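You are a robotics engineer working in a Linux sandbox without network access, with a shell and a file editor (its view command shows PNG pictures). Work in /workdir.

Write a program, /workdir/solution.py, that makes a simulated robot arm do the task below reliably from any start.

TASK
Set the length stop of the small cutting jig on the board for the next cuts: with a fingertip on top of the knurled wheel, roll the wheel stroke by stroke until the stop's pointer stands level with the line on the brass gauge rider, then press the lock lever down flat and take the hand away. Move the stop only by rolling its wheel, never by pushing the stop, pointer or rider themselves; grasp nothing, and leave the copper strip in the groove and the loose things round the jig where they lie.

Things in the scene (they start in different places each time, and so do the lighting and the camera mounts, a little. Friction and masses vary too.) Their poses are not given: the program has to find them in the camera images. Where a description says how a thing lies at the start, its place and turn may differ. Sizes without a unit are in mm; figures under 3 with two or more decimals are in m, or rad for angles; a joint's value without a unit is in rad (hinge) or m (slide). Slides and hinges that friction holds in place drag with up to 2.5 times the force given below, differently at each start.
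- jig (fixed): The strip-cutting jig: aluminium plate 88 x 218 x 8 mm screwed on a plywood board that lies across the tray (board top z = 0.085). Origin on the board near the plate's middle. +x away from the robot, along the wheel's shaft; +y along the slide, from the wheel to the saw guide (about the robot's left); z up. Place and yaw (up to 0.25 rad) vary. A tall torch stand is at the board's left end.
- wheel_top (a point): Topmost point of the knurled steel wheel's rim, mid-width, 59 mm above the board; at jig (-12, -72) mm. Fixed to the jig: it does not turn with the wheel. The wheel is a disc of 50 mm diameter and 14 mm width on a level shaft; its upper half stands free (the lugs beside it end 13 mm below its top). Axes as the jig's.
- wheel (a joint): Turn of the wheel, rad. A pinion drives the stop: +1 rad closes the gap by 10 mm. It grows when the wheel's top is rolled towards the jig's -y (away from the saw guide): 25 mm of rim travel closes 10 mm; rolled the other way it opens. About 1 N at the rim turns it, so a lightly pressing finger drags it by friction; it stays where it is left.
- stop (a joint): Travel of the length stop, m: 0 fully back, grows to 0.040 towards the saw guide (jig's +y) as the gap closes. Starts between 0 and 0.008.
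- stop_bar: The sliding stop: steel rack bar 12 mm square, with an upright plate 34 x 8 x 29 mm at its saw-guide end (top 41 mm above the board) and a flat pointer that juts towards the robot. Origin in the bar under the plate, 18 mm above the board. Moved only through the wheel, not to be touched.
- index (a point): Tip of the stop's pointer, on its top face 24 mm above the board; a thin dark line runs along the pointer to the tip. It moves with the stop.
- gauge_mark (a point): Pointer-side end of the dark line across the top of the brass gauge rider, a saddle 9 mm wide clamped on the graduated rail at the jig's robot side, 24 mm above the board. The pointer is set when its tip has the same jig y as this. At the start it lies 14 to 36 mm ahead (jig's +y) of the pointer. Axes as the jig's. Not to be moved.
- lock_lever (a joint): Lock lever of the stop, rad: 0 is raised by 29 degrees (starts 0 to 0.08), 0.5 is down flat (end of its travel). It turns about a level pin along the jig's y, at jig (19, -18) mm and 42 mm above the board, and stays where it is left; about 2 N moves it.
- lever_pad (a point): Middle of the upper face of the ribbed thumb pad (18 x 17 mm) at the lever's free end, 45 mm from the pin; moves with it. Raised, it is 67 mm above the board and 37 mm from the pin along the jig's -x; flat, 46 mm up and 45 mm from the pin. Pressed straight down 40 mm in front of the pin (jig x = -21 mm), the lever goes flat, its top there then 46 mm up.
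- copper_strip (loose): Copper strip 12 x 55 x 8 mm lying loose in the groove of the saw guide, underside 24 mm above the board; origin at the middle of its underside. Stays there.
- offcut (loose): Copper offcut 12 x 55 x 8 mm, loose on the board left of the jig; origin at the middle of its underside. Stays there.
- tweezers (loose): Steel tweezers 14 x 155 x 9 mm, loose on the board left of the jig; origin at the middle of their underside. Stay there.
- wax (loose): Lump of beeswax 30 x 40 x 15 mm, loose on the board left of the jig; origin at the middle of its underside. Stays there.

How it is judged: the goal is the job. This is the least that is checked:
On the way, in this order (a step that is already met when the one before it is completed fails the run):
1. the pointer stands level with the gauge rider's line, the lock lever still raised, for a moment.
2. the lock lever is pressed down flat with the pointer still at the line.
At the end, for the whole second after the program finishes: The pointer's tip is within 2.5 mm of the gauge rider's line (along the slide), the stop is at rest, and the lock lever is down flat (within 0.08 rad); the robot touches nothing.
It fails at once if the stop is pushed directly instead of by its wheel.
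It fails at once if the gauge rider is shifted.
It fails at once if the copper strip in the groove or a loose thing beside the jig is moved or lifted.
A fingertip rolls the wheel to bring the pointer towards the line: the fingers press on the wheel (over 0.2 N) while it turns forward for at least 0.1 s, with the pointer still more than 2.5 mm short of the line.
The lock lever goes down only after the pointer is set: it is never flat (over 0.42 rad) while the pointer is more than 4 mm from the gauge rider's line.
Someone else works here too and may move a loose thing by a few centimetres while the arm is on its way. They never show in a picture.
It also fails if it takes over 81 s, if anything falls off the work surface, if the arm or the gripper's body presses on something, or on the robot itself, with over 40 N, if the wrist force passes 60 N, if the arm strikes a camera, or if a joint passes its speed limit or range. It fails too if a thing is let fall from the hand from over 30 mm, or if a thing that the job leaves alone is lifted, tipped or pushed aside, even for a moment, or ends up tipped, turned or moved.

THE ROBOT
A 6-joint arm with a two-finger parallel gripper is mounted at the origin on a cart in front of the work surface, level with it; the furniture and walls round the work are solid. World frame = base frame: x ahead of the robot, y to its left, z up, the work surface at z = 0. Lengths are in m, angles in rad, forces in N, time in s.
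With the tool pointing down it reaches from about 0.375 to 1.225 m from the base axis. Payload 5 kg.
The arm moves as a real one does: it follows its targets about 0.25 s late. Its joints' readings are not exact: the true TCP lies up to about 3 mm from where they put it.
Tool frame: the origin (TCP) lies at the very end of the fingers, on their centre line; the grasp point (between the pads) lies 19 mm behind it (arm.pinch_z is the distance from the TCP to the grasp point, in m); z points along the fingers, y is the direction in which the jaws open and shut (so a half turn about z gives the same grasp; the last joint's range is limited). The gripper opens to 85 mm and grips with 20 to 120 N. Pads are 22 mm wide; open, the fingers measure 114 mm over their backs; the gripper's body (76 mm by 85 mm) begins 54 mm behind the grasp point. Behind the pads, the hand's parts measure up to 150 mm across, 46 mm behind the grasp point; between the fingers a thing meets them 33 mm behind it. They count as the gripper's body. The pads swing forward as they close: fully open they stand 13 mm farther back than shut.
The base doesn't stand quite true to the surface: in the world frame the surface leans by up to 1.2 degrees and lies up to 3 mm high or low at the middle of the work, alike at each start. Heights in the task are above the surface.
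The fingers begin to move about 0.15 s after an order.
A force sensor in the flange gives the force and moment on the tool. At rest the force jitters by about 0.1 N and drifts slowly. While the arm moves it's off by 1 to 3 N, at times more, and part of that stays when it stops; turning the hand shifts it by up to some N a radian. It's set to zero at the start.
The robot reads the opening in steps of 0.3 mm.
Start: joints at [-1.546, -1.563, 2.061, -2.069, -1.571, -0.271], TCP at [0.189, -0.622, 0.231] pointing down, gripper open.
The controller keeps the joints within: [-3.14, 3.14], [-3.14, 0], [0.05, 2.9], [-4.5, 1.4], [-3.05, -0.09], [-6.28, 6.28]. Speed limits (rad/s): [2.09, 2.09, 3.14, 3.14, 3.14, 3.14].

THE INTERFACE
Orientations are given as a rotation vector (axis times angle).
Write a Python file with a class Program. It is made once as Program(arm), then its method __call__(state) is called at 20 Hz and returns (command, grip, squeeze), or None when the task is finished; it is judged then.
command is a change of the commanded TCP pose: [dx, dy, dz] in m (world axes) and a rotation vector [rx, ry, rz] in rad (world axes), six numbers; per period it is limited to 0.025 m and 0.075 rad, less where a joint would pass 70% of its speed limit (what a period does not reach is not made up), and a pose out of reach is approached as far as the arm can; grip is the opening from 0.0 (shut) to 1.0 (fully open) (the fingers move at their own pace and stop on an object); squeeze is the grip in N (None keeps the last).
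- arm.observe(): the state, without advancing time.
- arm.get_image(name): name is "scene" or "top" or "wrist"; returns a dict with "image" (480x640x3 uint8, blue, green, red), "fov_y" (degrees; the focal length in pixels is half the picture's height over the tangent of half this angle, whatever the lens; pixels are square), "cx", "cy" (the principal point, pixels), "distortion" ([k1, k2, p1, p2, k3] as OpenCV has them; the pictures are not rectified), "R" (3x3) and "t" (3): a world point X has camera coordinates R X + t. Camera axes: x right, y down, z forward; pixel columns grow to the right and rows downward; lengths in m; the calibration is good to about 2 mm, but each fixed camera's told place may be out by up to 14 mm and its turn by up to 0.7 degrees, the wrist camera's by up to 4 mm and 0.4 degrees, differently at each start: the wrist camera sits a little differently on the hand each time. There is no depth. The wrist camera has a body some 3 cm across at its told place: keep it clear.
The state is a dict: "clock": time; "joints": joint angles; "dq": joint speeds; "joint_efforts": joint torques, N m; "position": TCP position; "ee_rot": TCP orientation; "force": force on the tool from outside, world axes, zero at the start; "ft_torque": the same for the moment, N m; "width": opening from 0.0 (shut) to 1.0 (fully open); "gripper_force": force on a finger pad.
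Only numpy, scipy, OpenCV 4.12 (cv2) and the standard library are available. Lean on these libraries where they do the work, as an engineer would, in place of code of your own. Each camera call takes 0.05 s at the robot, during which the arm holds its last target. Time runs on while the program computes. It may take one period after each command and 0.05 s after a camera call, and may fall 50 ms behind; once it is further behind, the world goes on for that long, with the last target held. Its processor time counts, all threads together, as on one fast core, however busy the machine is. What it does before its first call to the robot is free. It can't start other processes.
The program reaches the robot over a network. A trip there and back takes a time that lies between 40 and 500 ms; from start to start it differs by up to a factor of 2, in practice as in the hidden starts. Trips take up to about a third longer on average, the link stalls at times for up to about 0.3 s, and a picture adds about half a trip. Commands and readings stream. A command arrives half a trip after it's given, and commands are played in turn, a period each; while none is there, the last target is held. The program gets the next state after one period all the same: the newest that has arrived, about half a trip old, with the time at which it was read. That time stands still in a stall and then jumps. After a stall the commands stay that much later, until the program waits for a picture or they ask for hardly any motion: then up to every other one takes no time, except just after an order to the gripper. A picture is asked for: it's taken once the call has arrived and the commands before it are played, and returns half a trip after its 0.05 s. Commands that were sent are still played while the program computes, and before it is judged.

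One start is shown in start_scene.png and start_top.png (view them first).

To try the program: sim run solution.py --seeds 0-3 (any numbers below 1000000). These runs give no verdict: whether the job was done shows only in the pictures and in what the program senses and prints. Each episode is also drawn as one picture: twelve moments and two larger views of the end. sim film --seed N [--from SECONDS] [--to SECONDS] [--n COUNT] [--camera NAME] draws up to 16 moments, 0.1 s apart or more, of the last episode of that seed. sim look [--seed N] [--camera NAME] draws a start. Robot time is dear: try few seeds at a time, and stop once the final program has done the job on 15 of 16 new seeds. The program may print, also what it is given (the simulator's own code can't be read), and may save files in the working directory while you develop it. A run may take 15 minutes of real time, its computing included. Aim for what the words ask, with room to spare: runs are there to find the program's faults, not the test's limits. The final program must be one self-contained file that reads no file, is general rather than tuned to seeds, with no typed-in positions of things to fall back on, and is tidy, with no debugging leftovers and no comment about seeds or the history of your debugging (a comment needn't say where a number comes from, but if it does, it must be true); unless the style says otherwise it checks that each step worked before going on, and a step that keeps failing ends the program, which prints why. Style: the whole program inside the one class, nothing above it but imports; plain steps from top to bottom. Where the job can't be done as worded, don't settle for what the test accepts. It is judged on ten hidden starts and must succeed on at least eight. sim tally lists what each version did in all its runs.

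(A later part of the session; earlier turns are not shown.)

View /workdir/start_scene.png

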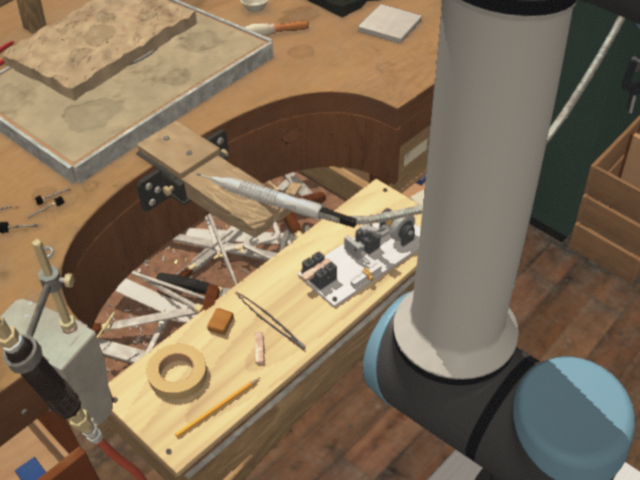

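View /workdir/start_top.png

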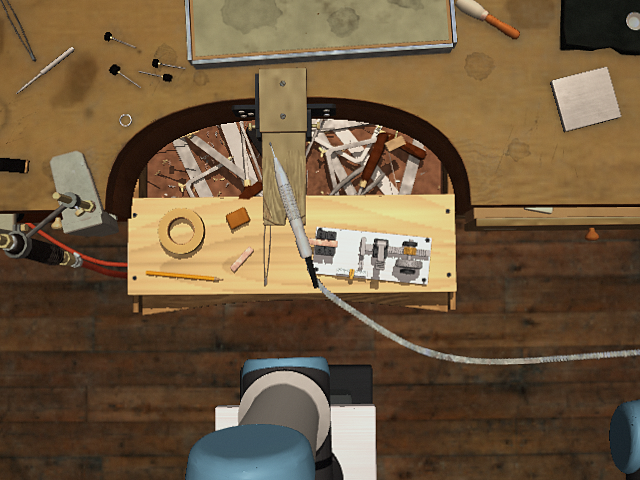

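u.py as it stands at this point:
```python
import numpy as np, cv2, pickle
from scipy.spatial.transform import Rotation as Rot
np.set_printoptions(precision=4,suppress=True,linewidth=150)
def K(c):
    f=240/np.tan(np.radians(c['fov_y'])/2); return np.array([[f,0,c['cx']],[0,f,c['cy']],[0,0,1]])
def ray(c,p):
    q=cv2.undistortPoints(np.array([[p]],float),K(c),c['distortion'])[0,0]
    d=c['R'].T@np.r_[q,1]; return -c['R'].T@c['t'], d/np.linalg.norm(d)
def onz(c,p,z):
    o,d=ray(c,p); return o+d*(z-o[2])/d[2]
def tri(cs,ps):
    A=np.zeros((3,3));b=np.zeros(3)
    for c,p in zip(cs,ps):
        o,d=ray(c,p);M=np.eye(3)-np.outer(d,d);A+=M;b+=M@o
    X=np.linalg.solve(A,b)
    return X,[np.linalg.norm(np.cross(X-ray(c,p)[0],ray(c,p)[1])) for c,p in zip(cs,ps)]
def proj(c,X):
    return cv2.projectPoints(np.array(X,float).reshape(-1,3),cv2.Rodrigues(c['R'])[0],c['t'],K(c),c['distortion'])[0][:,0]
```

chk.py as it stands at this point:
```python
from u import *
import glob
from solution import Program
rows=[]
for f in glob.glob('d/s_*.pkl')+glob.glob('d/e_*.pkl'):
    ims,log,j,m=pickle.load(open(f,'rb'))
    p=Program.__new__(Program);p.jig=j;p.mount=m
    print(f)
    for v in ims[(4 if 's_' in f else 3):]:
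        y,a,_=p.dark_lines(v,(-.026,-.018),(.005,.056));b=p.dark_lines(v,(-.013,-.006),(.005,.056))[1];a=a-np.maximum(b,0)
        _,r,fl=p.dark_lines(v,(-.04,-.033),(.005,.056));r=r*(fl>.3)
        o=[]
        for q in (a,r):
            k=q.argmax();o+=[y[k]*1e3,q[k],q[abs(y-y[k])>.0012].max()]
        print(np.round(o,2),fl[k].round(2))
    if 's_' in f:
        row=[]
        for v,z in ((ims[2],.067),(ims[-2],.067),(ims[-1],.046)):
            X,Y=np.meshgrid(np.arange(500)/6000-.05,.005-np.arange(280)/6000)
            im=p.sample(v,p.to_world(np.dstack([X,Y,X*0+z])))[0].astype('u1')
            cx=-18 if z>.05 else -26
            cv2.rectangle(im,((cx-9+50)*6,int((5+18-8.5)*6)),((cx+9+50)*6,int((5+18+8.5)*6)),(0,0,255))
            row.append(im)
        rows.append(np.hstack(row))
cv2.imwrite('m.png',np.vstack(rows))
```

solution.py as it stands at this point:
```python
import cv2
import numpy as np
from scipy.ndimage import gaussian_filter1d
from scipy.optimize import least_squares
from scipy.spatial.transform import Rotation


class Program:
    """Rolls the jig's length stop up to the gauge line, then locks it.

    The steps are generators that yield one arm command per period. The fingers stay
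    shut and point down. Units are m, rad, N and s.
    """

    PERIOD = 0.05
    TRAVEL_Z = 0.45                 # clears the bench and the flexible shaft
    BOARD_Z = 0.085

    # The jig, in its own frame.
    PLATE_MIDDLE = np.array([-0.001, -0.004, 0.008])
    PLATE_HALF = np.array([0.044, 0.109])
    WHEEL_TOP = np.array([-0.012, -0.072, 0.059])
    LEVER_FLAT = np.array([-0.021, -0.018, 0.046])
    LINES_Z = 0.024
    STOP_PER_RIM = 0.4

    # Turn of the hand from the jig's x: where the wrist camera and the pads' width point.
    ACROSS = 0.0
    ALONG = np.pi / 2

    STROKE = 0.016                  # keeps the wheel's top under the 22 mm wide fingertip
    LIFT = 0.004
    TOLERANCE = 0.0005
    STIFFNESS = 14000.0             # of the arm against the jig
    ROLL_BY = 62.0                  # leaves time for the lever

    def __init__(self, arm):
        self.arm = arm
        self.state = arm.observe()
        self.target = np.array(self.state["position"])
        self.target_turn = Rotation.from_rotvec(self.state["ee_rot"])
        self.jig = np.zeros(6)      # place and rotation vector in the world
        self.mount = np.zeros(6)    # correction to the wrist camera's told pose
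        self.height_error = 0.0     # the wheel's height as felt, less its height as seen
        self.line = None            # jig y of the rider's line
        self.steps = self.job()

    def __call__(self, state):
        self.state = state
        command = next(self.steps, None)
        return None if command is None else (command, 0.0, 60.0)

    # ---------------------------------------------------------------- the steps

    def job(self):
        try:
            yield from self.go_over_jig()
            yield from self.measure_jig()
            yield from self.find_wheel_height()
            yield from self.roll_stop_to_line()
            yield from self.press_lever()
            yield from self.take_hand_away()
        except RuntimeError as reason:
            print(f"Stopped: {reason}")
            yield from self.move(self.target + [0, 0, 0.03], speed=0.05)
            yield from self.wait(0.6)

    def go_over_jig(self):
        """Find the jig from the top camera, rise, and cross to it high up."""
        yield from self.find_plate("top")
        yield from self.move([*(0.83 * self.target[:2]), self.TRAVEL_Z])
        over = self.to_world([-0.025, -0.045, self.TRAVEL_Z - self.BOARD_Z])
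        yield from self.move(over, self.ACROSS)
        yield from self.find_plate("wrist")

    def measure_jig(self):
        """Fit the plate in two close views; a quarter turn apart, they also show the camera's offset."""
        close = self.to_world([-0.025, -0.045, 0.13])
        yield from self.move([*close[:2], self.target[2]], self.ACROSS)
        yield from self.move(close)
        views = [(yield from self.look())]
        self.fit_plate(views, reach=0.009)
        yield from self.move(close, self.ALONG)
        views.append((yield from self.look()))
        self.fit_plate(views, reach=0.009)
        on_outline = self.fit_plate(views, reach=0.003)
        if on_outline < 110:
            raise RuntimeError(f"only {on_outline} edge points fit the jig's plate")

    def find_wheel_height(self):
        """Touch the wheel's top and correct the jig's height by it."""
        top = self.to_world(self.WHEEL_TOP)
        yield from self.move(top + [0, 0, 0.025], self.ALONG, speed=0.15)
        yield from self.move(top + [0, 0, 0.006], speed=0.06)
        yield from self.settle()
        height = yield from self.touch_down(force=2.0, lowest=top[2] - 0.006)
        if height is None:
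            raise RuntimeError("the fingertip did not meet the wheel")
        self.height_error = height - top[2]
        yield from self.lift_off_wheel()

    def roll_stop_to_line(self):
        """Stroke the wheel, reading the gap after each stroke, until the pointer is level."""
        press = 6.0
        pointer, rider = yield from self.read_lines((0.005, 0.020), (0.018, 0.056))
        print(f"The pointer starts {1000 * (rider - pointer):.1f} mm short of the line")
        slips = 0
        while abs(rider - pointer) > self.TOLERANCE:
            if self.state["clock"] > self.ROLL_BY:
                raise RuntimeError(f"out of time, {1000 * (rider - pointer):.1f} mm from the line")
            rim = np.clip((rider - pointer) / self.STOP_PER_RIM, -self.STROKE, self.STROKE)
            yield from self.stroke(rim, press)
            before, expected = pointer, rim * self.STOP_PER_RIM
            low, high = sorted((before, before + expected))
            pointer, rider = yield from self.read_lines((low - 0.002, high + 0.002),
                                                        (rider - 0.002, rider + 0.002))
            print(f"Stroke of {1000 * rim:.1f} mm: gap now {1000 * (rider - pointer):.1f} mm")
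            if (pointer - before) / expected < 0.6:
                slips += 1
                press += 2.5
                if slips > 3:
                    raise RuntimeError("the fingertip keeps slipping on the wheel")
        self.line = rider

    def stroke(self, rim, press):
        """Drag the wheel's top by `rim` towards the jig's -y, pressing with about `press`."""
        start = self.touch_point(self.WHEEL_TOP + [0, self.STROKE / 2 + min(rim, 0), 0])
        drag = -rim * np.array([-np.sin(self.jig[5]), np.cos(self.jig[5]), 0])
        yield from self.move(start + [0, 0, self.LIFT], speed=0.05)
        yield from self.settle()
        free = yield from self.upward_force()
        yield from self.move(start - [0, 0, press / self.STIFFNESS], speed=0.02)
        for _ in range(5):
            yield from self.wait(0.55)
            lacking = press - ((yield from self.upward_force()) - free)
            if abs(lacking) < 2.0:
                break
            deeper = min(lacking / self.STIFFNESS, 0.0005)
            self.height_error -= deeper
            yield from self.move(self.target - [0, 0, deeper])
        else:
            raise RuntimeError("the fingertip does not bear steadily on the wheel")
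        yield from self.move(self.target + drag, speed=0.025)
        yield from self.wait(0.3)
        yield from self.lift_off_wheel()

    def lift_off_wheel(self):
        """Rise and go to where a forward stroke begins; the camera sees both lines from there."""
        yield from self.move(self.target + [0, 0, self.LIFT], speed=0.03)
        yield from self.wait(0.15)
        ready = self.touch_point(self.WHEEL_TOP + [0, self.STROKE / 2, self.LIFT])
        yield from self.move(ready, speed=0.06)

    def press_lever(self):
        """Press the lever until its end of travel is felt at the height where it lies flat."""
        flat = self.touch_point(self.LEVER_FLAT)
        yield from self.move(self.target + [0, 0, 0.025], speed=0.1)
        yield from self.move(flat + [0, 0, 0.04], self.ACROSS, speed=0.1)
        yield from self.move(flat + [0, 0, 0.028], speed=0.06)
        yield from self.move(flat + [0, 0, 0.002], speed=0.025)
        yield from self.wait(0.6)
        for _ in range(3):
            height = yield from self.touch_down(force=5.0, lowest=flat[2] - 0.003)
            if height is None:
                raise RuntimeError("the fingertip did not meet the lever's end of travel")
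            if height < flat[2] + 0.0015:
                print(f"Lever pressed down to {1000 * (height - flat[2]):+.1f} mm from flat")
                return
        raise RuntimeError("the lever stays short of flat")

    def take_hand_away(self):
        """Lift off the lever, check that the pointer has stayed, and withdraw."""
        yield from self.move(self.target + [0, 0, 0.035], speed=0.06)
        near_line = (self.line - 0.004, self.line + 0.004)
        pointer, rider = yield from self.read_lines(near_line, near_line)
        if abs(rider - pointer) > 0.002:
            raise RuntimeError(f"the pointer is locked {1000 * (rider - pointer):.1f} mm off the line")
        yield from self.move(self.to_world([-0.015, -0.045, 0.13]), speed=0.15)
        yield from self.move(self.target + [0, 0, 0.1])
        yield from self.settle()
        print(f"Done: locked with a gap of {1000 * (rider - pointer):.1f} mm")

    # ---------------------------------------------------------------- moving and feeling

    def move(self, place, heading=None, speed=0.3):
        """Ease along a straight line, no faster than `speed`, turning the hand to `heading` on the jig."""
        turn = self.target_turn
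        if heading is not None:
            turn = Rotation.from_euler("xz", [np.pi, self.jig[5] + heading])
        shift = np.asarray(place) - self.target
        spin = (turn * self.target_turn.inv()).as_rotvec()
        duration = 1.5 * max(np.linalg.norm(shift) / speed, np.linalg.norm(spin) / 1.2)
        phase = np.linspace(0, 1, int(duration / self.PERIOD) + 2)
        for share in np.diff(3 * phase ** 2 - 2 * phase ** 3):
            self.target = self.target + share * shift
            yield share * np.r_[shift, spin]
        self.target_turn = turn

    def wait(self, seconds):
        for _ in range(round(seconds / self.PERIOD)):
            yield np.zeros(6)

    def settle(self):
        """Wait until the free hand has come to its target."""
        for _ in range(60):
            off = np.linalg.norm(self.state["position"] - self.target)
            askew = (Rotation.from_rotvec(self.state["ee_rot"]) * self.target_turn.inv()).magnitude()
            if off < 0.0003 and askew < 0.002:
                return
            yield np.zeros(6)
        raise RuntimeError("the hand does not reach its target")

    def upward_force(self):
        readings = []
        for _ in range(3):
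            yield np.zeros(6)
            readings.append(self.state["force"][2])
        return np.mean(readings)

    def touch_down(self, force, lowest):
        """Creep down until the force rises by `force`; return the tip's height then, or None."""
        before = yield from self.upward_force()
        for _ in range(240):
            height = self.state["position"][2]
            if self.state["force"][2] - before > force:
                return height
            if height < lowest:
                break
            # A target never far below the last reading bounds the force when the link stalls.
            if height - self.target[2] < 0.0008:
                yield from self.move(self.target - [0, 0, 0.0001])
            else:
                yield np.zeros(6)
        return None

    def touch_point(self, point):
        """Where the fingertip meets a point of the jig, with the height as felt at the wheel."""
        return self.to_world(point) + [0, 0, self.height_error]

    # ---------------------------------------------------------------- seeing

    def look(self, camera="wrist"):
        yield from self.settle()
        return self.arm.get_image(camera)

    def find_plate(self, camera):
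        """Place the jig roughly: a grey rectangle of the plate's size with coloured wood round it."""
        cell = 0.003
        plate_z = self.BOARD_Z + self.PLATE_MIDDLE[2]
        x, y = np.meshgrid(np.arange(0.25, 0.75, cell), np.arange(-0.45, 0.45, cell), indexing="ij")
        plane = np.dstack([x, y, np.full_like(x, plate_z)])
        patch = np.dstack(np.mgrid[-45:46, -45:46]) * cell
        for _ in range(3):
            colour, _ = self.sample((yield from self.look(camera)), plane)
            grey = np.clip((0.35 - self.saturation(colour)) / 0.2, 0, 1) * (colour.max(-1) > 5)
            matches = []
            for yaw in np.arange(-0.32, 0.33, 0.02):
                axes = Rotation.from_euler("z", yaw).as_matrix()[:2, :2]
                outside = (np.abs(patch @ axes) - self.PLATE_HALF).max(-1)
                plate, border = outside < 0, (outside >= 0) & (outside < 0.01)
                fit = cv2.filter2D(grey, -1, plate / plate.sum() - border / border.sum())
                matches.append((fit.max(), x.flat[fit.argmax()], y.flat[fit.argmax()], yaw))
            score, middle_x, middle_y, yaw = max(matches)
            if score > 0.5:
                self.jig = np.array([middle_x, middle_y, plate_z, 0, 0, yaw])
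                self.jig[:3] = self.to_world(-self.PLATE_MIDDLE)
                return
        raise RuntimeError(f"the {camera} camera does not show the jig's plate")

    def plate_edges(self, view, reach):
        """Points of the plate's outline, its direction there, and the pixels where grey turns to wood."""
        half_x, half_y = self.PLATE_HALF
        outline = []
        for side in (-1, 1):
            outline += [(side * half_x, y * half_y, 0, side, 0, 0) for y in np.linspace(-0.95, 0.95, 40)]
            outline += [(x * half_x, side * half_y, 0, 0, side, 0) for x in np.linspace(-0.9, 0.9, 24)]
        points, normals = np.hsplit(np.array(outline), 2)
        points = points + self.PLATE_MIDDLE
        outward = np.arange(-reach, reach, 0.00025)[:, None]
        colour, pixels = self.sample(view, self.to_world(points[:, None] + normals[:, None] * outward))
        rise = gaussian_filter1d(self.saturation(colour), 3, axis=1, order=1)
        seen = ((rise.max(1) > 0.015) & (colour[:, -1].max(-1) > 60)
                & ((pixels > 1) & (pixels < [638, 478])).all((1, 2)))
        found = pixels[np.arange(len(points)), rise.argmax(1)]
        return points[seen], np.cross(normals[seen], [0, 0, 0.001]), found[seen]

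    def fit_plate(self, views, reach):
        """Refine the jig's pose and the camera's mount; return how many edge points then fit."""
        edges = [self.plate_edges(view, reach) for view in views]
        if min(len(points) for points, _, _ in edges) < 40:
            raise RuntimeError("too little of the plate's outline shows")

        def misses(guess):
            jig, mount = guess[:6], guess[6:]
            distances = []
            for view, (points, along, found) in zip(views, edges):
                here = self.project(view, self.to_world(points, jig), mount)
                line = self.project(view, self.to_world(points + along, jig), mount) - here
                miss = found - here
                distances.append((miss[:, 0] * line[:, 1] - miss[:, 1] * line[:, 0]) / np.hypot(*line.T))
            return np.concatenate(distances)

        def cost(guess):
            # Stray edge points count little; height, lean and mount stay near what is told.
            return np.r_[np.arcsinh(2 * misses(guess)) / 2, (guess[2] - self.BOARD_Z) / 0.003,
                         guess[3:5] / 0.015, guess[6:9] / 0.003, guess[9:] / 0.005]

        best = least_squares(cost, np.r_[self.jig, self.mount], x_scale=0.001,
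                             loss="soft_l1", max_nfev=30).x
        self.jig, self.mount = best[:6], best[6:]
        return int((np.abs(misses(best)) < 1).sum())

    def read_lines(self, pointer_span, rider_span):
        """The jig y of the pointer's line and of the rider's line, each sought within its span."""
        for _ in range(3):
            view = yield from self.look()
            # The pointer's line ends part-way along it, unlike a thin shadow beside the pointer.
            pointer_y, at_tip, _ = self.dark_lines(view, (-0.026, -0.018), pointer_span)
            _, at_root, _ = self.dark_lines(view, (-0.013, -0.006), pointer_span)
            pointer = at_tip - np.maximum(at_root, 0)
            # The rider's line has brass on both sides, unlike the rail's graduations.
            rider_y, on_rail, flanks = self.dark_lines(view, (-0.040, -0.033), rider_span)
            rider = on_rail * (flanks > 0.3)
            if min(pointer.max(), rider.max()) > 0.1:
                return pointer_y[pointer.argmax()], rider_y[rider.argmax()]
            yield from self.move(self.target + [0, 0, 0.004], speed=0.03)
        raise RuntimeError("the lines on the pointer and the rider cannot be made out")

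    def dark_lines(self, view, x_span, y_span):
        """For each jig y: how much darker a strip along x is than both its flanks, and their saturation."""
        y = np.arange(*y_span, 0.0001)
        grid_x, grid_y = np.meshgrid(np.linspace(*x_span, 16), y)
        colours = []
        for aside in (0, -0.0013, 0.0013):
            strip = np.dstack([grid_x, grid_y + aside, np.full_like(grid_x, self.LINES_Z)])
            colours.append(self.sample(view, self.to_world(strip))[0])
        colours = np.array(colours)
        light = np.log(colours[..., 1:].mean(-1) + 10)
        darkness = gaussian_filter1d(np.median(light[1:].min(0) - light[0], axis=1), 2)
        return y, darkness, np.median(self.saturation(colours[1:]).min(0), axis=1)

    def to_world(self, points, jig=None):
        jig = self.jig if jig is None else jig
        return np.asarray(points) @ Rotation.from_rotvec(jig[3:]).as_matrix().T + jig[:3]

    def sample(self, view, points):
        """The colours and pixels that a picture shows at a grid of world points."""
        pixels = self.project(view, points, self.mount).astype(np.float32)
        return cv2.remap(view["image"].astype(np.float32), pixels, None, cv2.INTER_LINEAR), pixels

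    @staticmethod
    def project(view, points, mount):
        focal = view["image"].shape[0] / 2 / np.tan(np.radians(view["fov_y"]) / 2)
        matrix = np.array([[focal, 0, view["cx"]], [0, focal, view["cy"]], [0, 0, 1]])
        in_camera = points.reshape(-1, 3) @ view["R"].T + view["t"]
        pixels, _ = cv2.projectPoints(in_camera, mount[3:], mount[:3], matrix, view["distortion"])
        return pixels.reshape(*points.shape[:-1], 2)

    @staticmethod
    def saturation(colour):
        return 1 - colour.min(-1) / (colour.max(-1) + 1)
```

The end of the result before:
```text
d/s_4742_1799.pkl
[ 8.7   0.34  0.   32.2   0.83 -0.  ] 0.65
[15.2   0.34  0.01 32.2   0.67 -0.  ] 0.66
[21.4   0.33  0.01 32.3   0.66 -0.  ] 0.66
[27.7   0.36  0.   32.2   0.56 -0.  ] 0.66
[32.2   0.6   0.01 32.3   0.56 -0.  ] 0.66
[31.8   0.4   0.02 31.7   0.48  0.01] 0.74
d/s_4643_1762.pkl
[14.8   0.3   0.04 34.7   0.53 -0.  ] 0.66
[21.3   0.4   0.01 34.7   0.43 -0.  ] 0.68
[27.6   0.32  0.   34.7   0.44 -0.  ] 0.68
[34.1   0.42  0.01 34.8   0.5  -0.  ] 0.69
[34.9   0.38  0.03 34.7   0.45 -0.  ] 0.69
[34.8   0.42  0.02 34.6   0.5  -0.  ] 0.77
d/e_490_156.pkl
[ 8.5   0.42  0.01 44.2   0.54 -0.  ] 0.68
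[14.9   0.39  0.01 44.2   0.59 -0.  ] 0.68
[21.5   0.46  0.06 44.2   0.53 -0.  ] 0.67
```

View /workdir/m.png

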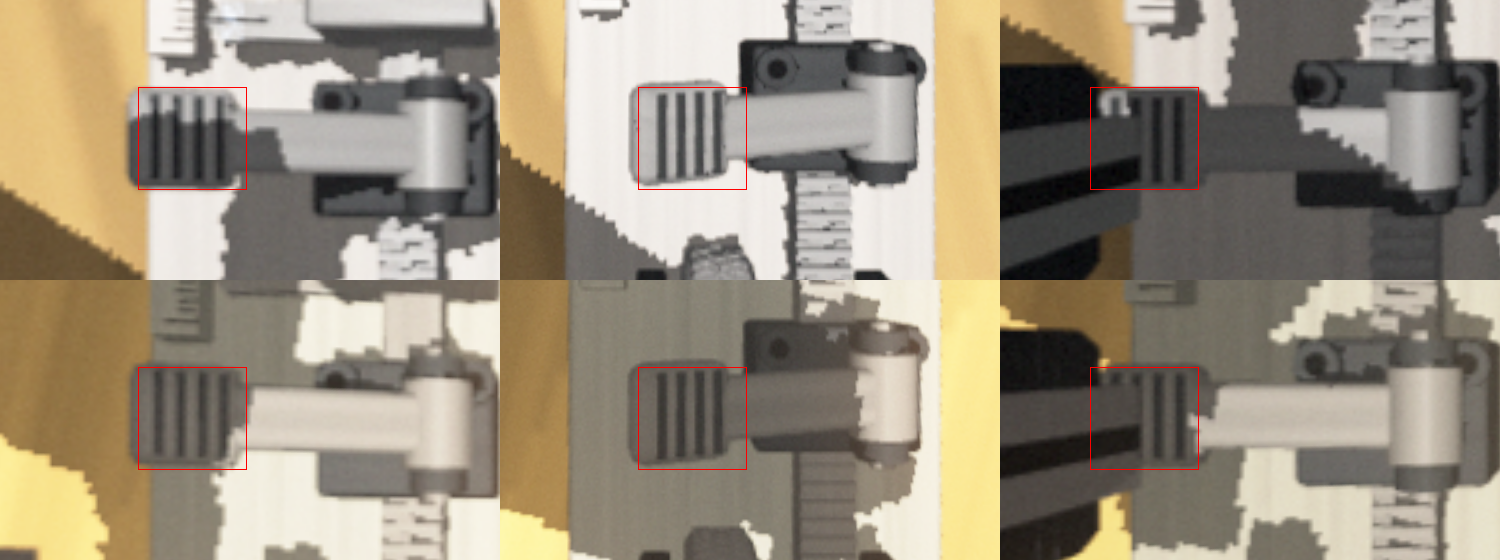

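```bash
cd /workdir; rm d/s_*; cat solution.py hook.txt > dev.py; cat >> dev.py <<'E'
    STOP_PER_RIM=0.31
    def take_hand_away(s):
        yield from super().take_hand_away()
        yield from s.move(s.to_world([-.012,-.064,.13]),s.ALONG)
        yield from s.move(s.to_world([-.012,-.064,.07]))
        yield from s.look()
E
sim run dev.py --seeds 3; python3 chk.py | head -14
```

View /workdir/m.png

```text
seed 3: ran (60.87 s, 0.15 s of it while the program computed)
  peaks (forces smoothed over 0.04 s; joint_speed as a share of its limit): {'wrist_N': 19.79, 'joint_speed': 0.38}
  printed:
    fit 193 [0.4903, -0.1557, 0.0856, -0.0027, 0.0001, 0.0398] [0.0007, 0.0001, -0.0006, -0.0008, -0.0013, -0.0005] 9.8
    touch 6.32 15.2
    The pointer starts 35.9 mm short of the line
    Stroke of 16.0 mm: gap now 29.1 mm
    Stroke of 16.0 mm: gap now 22.9 mm
    Stroke of 16.0 mm: gap now 16.3 mm
    Stroke of 16.0 mm: gap now 9.9 mm
    Stroke of 16.0 mm: gap now 3.6 mm
    Stroke of 11.6 mm: gap now -1.1 mm
    Stroke of -3.5 mm: gap now -0.3 mm
    touch 3.0 52.3667
    Lever pressed down to -0.0 mm from flat
    Done: locked with a gap of 0.0 mm
    /workdir/d/s_4903_1557.pkl 0.0003162957006171696
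seed 3 drawn, picture: /workdir/pics/film_7_3.png
1 run
d/s_4903_1557.pkl
[ 8.4   0.39  0.   44.3   0.59 -0.  ] 0.68
[15.1   0.39  0.02 44.3   0.59 -0.  ] 0.68
[21.4   0.45  0.04 44.3   0.58 -0.  ] 0.68
[27.9   0.2   0.03 44.3   0.58 -0.  ] 0.68
[34.4   0.2   0.09 44.3   0.58 -0.  ] 0.68
[40.7   0.81  0.24 44.3   0.58 -0.  ] 0.68
[45.4   0.44  0.08 44.3   0.58 -0.  ] 0.67
[44.5   0.54  0.01 44.2   0.57 -0.  ] 0.67
[43.9   0.41  0.01 43.9   0.44 -0.  ] 0.73
[44.3   0.59  0.   44.2   0.42 -0.  ] 0.67
d/e_490_156.pkl
[ 8.5   0.42  0.01 44.2   0.54 -0.  ] 0.68
[14.9   0.39  0.01 44.2   0.59 -0.  ] 0.68
```

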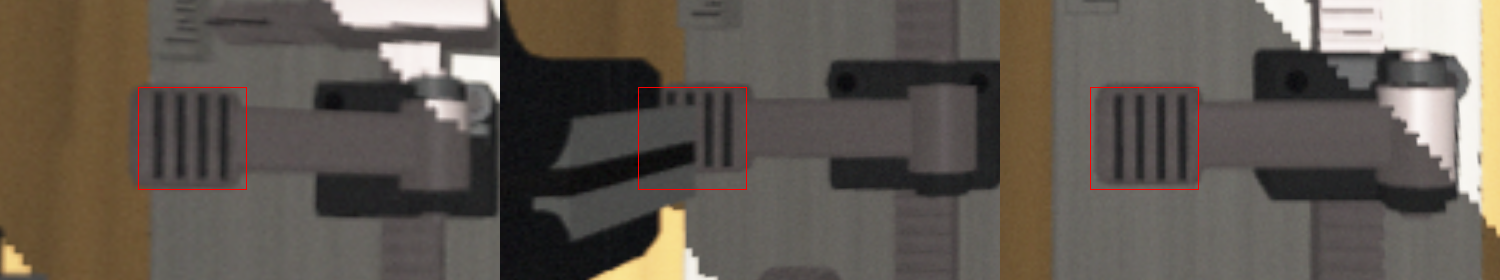

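```bash
cd /workdir; python3 -c "
from u import *
from solution import Program
ims,log,j,m=pickle.load(open('d/s_4903_1557.pkl','rb'))
p=Program.__new__(Program);p.jig=j;p.mount=m
X,Y=np.meshgrid(np.arange(440)/8000-.047,.058-np.arange(400)/8000)
o=[]
for v in ims[7:11]:
    im=np.clip(p.sample(v,p.to_world(np.dstack([X,Y,X*0+.024])))[0]*1.2,0,255).astype('u1')
    y,a,_=p.dark_lines(v,(-.026,-.018),(.008,.058));b=p.dark_lines(v,(-.013,-.006),(.008,.058))[1]
    g=np.full((400,440,3),255,'u1')
    for q,c in((a,(0,0,255)),(b,(255,0,0))): cv2.polylines(g,[np.c_[200+q*200,(.058-y)*8000].astype('i4')],False,c)
    o.append(np.vstack([im,g]))
cv2.imwrite('m.png',np.hstack(o))"
```

View /workdir/m.png

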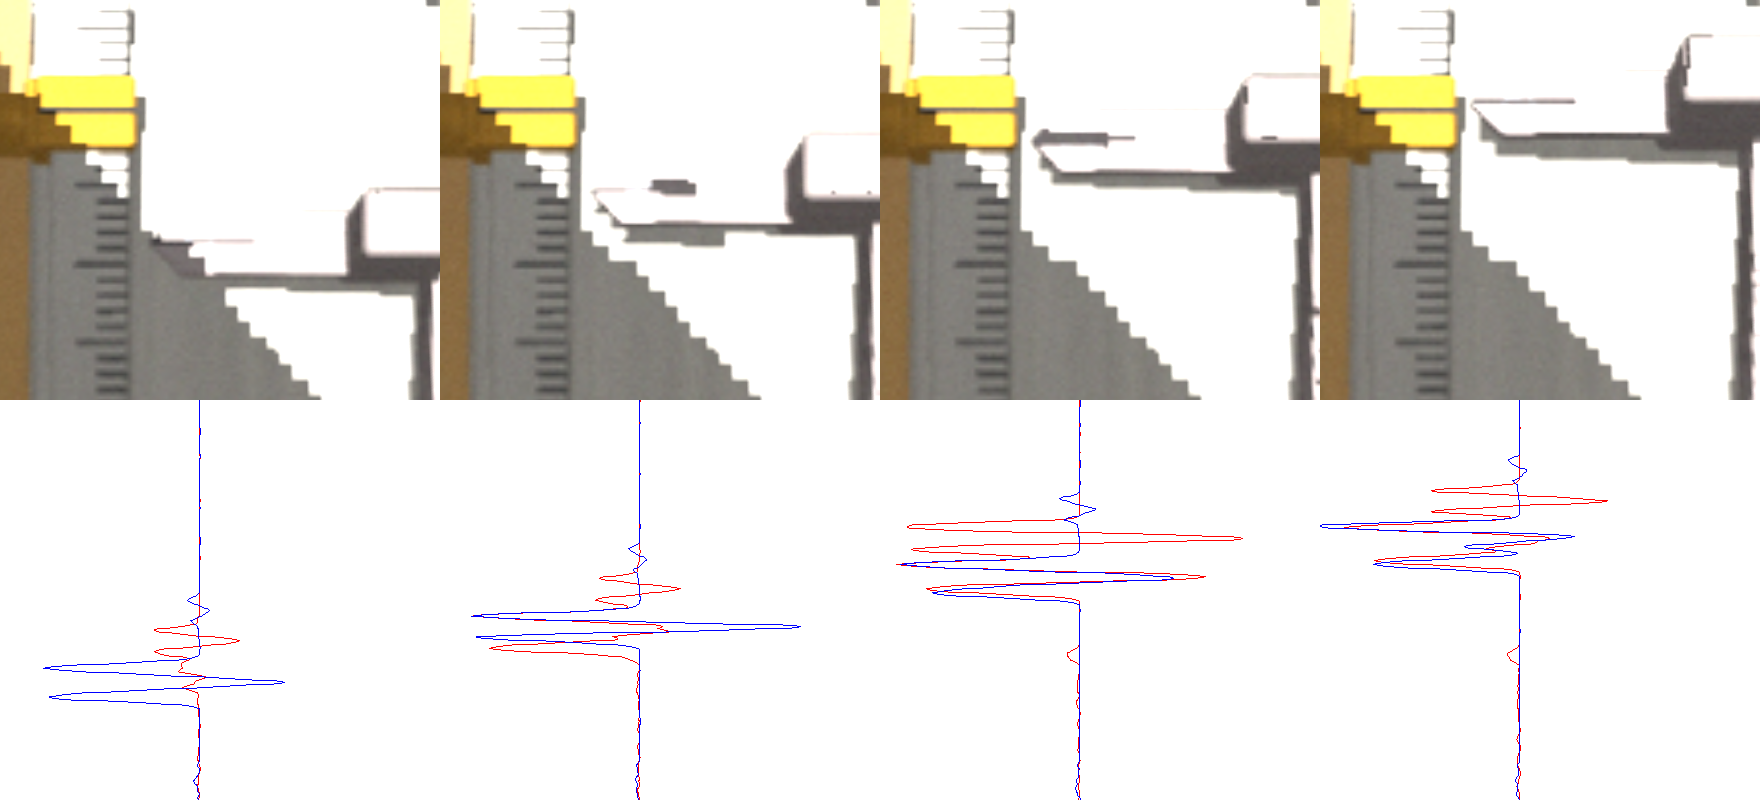

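```bash
cd /workdir; python3 - <<'E'
s=open('solution.py').read()
def rep(a,b):
    global s
    assert s.count(a)==1,a
    s=s.replace(a,b)
rep("import gaussian_filter1d","import gaussian_filter1d, maximum_filter1d")
rep("# The pointer's line ends part-way along it, unlike a thin shadow beside the pointer.","# Plain steel lies beyond the end of the pointer's line; a shadow beside the pointer runs on.")
rep("at_tip - np.maximum(at_root, 0)","at_tip - maximum_filter1d(np.abs(at_root), 21)")
rep("> 0.1:\n                return pointer_y","> 0.08:\n                return pointer_y")
rep("""            yield from self.move(self.target + [0, 0, 0.004], speed=0.03)
""","""            # Another viewpoint shifts the glare and the hand's shadow.
            yield from self.move(self.target + [0, 0.006, 0.01], speed=0.05)
""")
open('solution.py','w').write(s)
s=open('chk.py').read()
s=s.replace("a-np.maximum(b,0)","a-__import__('scipy.ndimage').ndimage.maximum_filter1d(abs(b),21)").replace("glob.glob('d/e_*.pkl')","glob.glob('d/e_*.pkl')")
open('chk.py','w').write(s)
E
python3 chk.py; sim run solution.py --seeds 100-103
```

```text
d/s_4903_1557.pkl
[ 8.4   0.36  0.   44.3   0.59 -0.  ] 0.68
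[15.1   0.38 -0.   44.3   0.59 -0.  ] 0.68
[21.4   0.44 -0.   44.3   0.58 -0.  ] 0.68
[27.9   0.19 -0.   44.3   0.58 -0.  ] 0.68
[34.4   0.19 -0.   44.3   0.58 -0.  ] 0.68
[40.7   0.81  0.15 44.3   0.58 -0.  ] 0.68
[45.4   0.43  0.   44.3   0.58 -0.  ] 0.67
[44.5   0.53  0.01 44.2   0.57 -0.  ] 0.67
[43.7   0.25 -0.   43.9   0.44 -0.  ] 0.73
[44.3   0.58  0.   44.2   0.42 -0.  ] 0.67
d/e_490_156.pkl
[ 8.5   0.4  -0.   44.2   0.54 -0.  ] 0.68
[14.9   0.38 -0.   44.2   0.59 -0.  ] 0.68
[21.5   0.45 -0.   44.2   0.53 -0.  ] 0.67
seed 100: ran (47.02 s, 0.17 s of it while the program computed)
  peaks (forces smoothed over 0.04 s; joint_speed as a share of its limit): {'wrist_N': 23.91, 'joint_speed': 0.38}
  printed:
    The pointer starts 27.9 mm short of the line
    Stroke of 16.0 mm: gap now 21.5 mm
    Stroke of 16.0 mm: gap now 15.0 mm
    Stroke of 16.0 mm: gap now 8.5 mm
    Stroke of 16.0 mm: gap now 2.1 mm
    Stroke of 5.2 mm: gap now -0.0 mm
    Lever pressed down to +0.2 mm from flat
    Done: locked with a gap of 0.0 mm
seed 101: ran (43.99 s, 0.16 s of it while the program computed)
  peaks (forces smoothed over 0.04 s; joint_speed as a share of its limit): {'wrist_N': 19.42, 'joint_speed': 0.38}
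  printed:
    The pointer starts 23.1 mm short of the line
    Stroke of 16.0 mm: gap now 16.7 mm
    Stroke of 16.0 mm: gap now 10.1 mm
    Stroke of 16.0 mm: gap now 3.8 mm
    Stroke of 9.5 mm: gap now -0.1 mm
    Lever pressed down to +0.1 mm from flat
    Done: locked with a gap of -0.1 mm
seed 102: ran (38.44 s, 0.17 s of it while the program computed)
  peaks (forces smoothed over 0.04 s; joint_speed as a share of its limit): {'wrist_N': 19.73, 'joint_speed': 0.38}
  printed:
    The pointer starts 16.9 mm short of the line
    Stroke of 16.0 mm: gap now 10.3 mm
    Stroke of 16.0 mm: gap now 3.8 mm
    Stroke of 9.5 mm: gap now -0.0 mm
    Lever pressed down to +0.3 mm from flat
    Done: locked with a gap of -0.1 mm
seed 103: ran (44.49 s, 0.16 s of it while the program computed)
  peaks (forces smoothed over 0.04 s; joint_speed as a share of its limit): {'wrist_N': 19.05, 'joint_speed': 0.37}
  printed:
    The pointer starts 20.8 mm short of the line
    Stroke of 16.0 mm: gap now 14.5 mm
    Stroke of 16.0 mm: gap now 8.1 mm
    Stroke of 16.0 mm: gap now 1.8 mm
    Stroke of 4.5 mm: gap now -0.1 mm
    Lever pressed down to +0.1 mm from flat
    Done: locked with a gap of -0.2 mm
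seed 100 drawn, picture: /workdir/pics/film_11_100.png
seed 101 drawn, picture: /workdir/pics/film_11_101.png
seed 102 drawn, picture: /workdir/pics/film_11_102.png
seed 103 drawn, picture: /workdir/pics/film_11_103.png
4 run
```

```bash
cd /workdir; sim run solution.py --seeds 104-109
```

View /workdir/pics/film_11_100.png

```text
seed 104: ran (43.31 s, 0.16 s of it while the program computed)
  peaks (forces smoothed over 0.04 s; joint_speed as a share of its limit): {'wrist_N': 17.81, 'joint_speed': 0.38}
  printed:
    The pointer starts 21.4 mm short of the line
    Stroke of 16.0 mm: gap now 15.0 mm
    Stroke of 16.0 mm: gap now 8.5 mm
    Stroke of 16.0 mm: gap now 2.2 mm
    Stroke of 5.5 mm: gap now 0.0 mm
    Lever pressed down to +0.2 mm from flat
    Done: locked with a gap of 0.0 mm
seed 105: ran (44.03 s, 0.16 s of it while the program computed)
  peaks (forces smoothed over 0.04 s; joint_speed as a share of its limit): {'wrist_N': 17.77, 'joint_speed': 0.38}
  printed:
    The pointer starts 24.8 mm short of the line
    Stroke of 16.0 mm: gap now 18.3 mm
    Stroke of 16.0 mm: gap now 11.9 mm
    Stroke of 16.0 mm: gap now 5.4 mm
    Stroke of 13.5 mm: gap now -0.1 mm
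    Lever pressed down to -0.0 mm from flat
    Done: locked with a gap of -0.1 mm
seed 106: ran (44.63 s, 0.16 s of it while the program computed)
  peaks (forces smoothed over 0.04 s; joint_speed as a share of its limit): {'wrist_N': 18.36, 'joint_speed': 0.36}
  printed:
    The pointer starts 25.2 mm short of the line
    Stroke of 16.0 mm: gap now 18.8 mm
    Stroke of 16.0 mm: gap now 12.6 mm
    Stroke of 16.0 mm: gap now 6.0 mm
    Stroke of 15.0 mm: gap now 0.0 mm
    Lever pressed down to +0.0 mm from flat
    Done: locked with a gap of 0.0 mm
seed 107: ran (51.24 s, 0.13 s of it while the program computed)
  peaks (forces smoothed over 0.04 s; joint_speed as a share of its limit): {'wrist_N': 17.95, 'joint_speed': 0.37}
  printed:
    The pointer starts 32.7 mm short of the line
    Stroke of 16.0 mm: gap now 26.3 mm
    Stroke of 16.0 mm: gap now 19.6 mm
    Stroke of 16.0 mm: gap now 13.4 mm
    Stroke of 16.0 mm: gap now 6.9 mm
    Stroke of 16.0 mm: gap now 0.5 mm
    Stroke of 1.3 mm: gap now -0.1 mm
    Lever pressed down to +0.0 mm from flat
    Done: locked with a gap of -0.3 mm
seed 108: ran (47.09 s, 0.12 s of it while the program computed)
  peaks (forces smoothed over 0.04 s; joint_speed as a share of its limit): {'wrist_N': 21.01, 'joint_speed': 0.37}
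  printed:
    The pointer starts 29.9 mm short of the line
    Stroke of 16.0 mm: gap now 23.5 mm
    Stroke of 16.0 mm: gap now 17.0 mm
    Stroke of 16.0 mm: gap now 10.7 mm
    Stroke of 16.0 mm: gap now 4.2 mm
    Stroke of 10.5 mm: gap now 0.0 mm
    Lever pressed down to -0.1 mm from flat
    Done: locked with a gap of -0.1 mm
seed 109: ran (40.9 s, 0.12 s of it while the program computed)
  peaks (forces smoothed over 0.04 s; joint_speed as a share of its limit): {'wrist_N': 19.64, 'joint_speed': 0.38}
  printed:
    The pointer starts 19.1 mm short of the line
    Stroke of 16.0 mm: gap now 12.8 mm
    Stroke of 16.0 mm: gap now 6.3 mm
    Stroke of 15.7 mm: gap now -0.2 mm
    Lever pressed down to +0.2 mm from flat
    Done: locked with a gap of 0.0 mm
seed 104 drawn, picture: /workdir/pics/film_17_104.png
seed 105 drawn, picture: /workdir/pics/film_17_105.png
seed 106 drawn, picture: /workdir/pics/film_17_106.png
seed 107 drawn, picture: /workdir/pics/film_17_107.png
seed 108 drawn, picture: /workdir/pics/film_17_108.png
seed 109 drawn, picture: /workdir/pics/film_17_109.png
6 run
```

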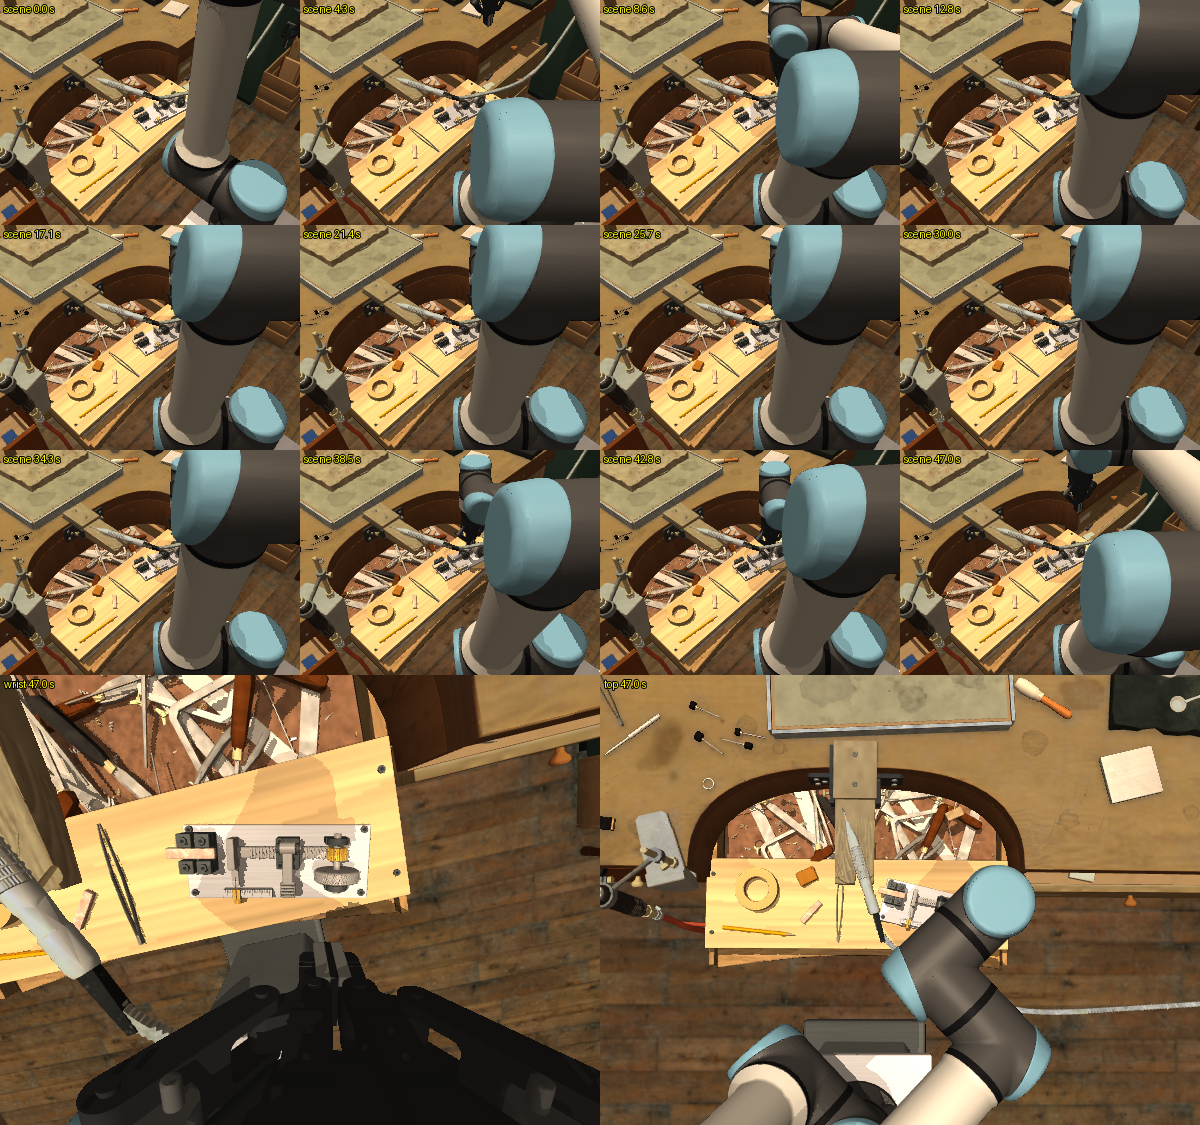

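```bash
cd /workdir; sim run solution.py --seeds 110-115 | grep -v drawn; sim tally; python3 -c "
import cv2,glob,numpy as np
t=[]
for s in range(100,116):
    i=cv2.imread(glob.glob(f'pics/film_*_{s}.png')[0])[805:920,155:385]
    i=cv2.resize(i,None,fx=2.1,fy=2.1,interpolation=cv2.INTER_CUBIC);cv2.putText(i,str(s),(4,18),0,.6,(0,0,255),2);t.append(i)
cv2.imwrite('m.png',np.vstack([np.hstack(t[k:k+4]) for k in range(0,16,4)]))"
```

View /workdir/m.png

```text
seed 110: ran (48.17 s, 0.16 s of it while the program computed)
  peaks (forces smoothed over 0.04 s; joint_speed as a share of its limit): {'wrist_N': 19.74, 'joint_speed': 0.38}
  printed:
    The pointer starts 27.1 mm short of the line
    Stroke of 16.0 mm: gap now 20.8 mm
    Stroke of 16.0 mm: gap now 14.3 mm
    Stroke of 16.0 mm: gap now 7.8 mm
    Stroke of 16.0 mm: gap now 1.4 mm
    Stroke of 3.5 mm: gap now -0.0 mm
    Lever pressed down to -0.0 mm from flat
    Done: locked with a gap of 0.0 mm
seed 111: ran (43.63 s, 0.14 s of it while the program computed)
  peaks (forces smoothed over 0.04 s; joint_speed as a share of its limit): {'wrist_N': 17.55, 'joint_speed': 0.37}
  printed:
    The pointer starts 22.4 mm short of the line
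    Stroke of 16.0 mm: gap now 16.2 mm
    Stroke of 16.0 mm: gap now 9.5 mm
    Stroke of 16.0 mm: gap now 3.1 mm
    Stroke of 7.8 mm: gap now -0.1 mm
    Lever pressed down to +0.0 mm from flat
    Done: locked with a gap of 0.0 mm
seed 112: ran (45.17 s, 0.16 s of it while the program computed)
  peaks (forces smoothed over 0.04 s; joint_speed as a share of its limit): {'wrist_N': 23.6, 'joint_speed': 0.38}
  printed:
    The pointer starts 25.7 mm short of the line
    Stroke of 16.0 mm: gap now 19.3 mm
    Stroke of 16.0 mm: gap now 13.0 mm
    Stroke of 16.0 mm: gap now 6.5 mm
    Stroke of 16.0 mm: gap now 0.1 mm
    Lever pressed down to -0.1 mm from flat
    Done: locked with a gap of 0.1 mm
seed 113: ran (41.13 s, 0.14 s of it while the program computed)
  peaks (forces smoothed over 0.04 s; joint_speed as a share of its limit): {'wrist_N': 23.45, 'joint_speed': 0.38}
  printed:
    The pointer starts 17.7 mm short of the line
    Stroke of 16.0 mm: gap now 11.1 mm
    Stroke of 16.0 mm: gap now 4.8 mm
    Stroke of 12.0 mm: gap now -0.2 mm
    Lever pressed down to +0.3 mm from flat
    Done: locked with a gap of -0.2 mm
seed 114: ran (47.58 s, 0.12 s of it while the program computed)
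  peaks (forces smoothed over 0.04 s; joint_speed as a share of its limit): {'wrist_N': 19.99, 'joint_speed': 0.37}
  printed:
    The pointer starts 29.8 mm short of the line
    Stroke of 16.0 mm: gap now 23.3 mm
    Stroke of 16.0 mm: gap now 16.9 mm
    Stroke of 16.0 mm: gap now 10.3 mm
    Stroke of 16.0 mm: gap now 4.0 mm
    Stroke of 10.0 mm: gap now 0.0 mm
    Lever pressed down to -0.0 mm from flat
    Done: locked with a gap of -0.2 mm
seed 115: ran (44.62 s, 0.12 s of it while the program computed)
  peaks (forces smoothed over 0.04 s; joint_speed as a share of its limit): {'wrist_N': 18.5, 'joint_speed': 0.37}
  printed:
    The pointer starts 25.9 mm short of the line
    Stroke of 16.0 mm: gap now 19.5 mm
    Stroke of 16.0 mm: gap now 13.0 mm
    Stroke of 16.0 mm: gap now 6.5 mm
    Stroke of 16.0 mm: gap now 0.2 mm
    Lever pressed down to -0.1 mm from flat
    Done: locked with a gap of 0.0 mm
6 run
version 1, p0.py: 1 runs, on seeds 0; peak wrist force 0 N, highest fall 0 mm, largest shift of a thing to be left alone 0 mm
version 2, p1.py: 2 runs, on seeds 1-2; peak wrist force 1 N, highest fall 0 mm, largest shift of a thing to be left alone 0 mm
version 3, base.py: 1 runs, on seeds 3; peak wrist force 16 N, highest fall 0 mm, largest shift of a thing to be left alone 0 mm
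version 4, dev.py: 2 runs, on seeds 0-1; peak wrist force 21 N, highest fall 0 mm, largest shift of a thing to be left alone 0 mm
version 5, dev.py: 1 runs, on seeds 3; peak wrist force 20 N, highest fall 0 mm, largest shift of a thing to be left alone 0 mm
version 6, solution.py as it stands: 16 runs, on seeds 100-115; peak wrist force 24 N, highest fall 0 mm, largest shift of a thing to be left alone 0 mm
```

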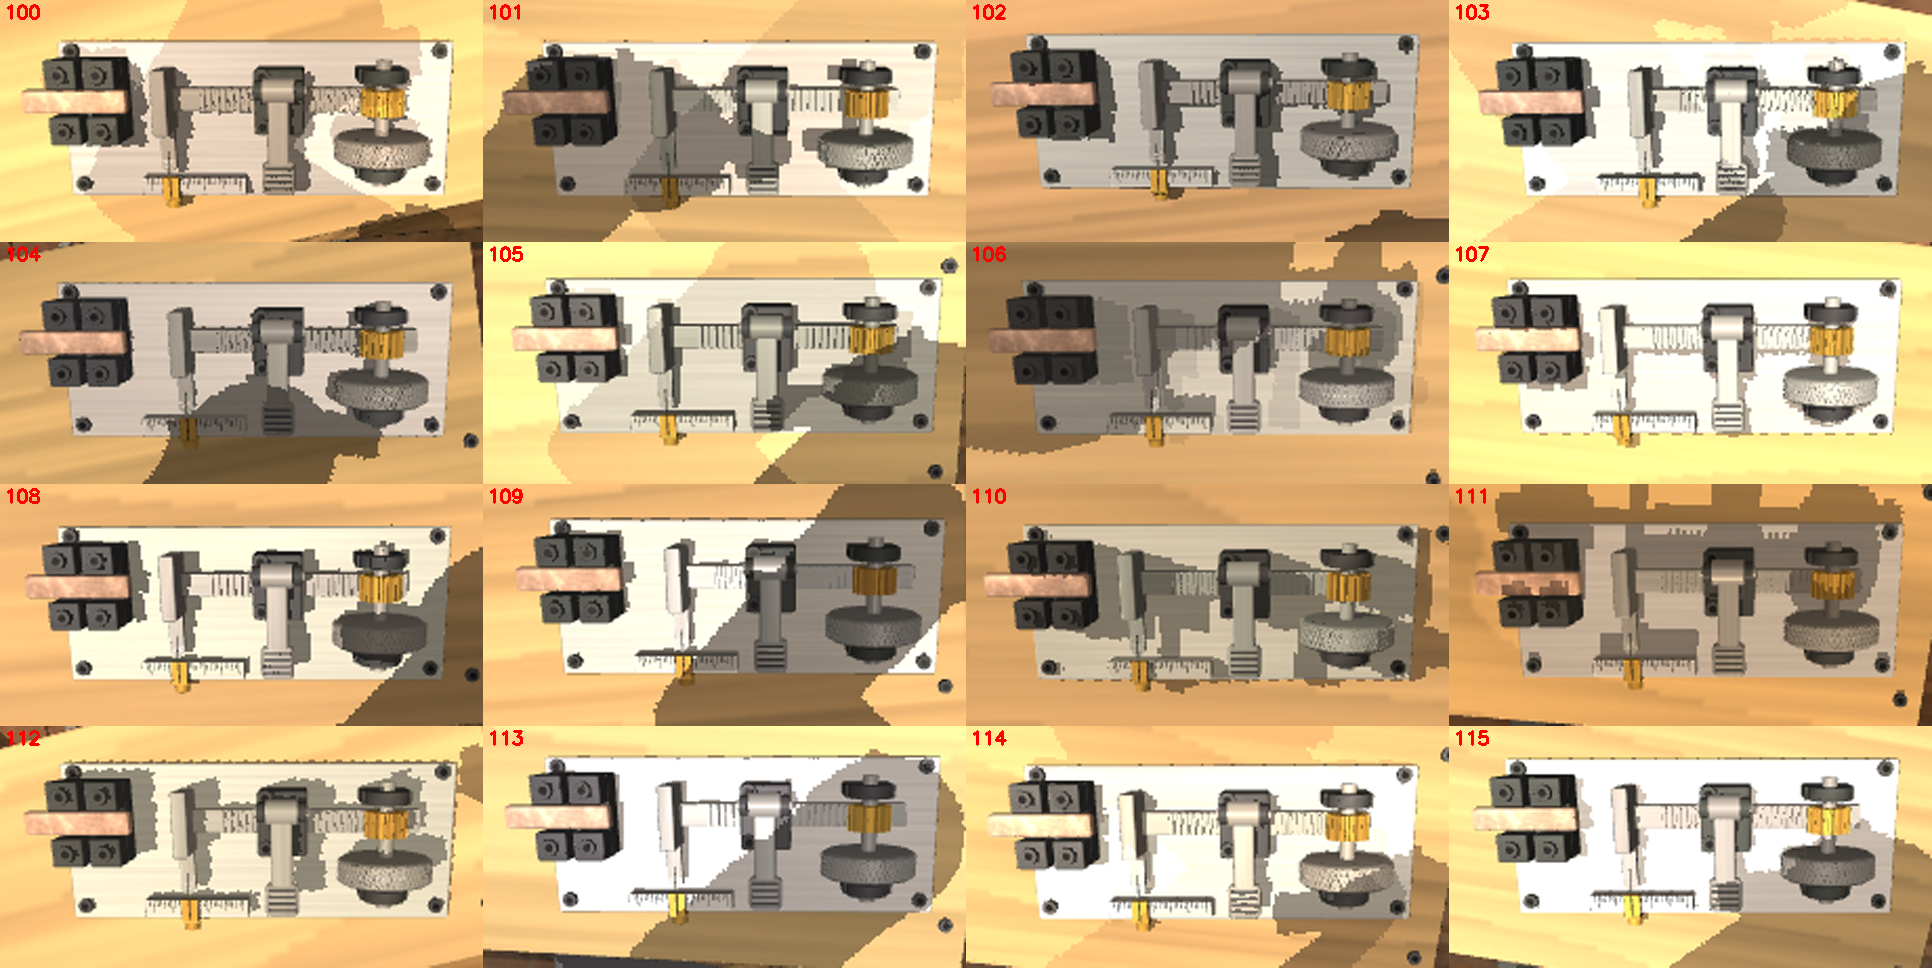

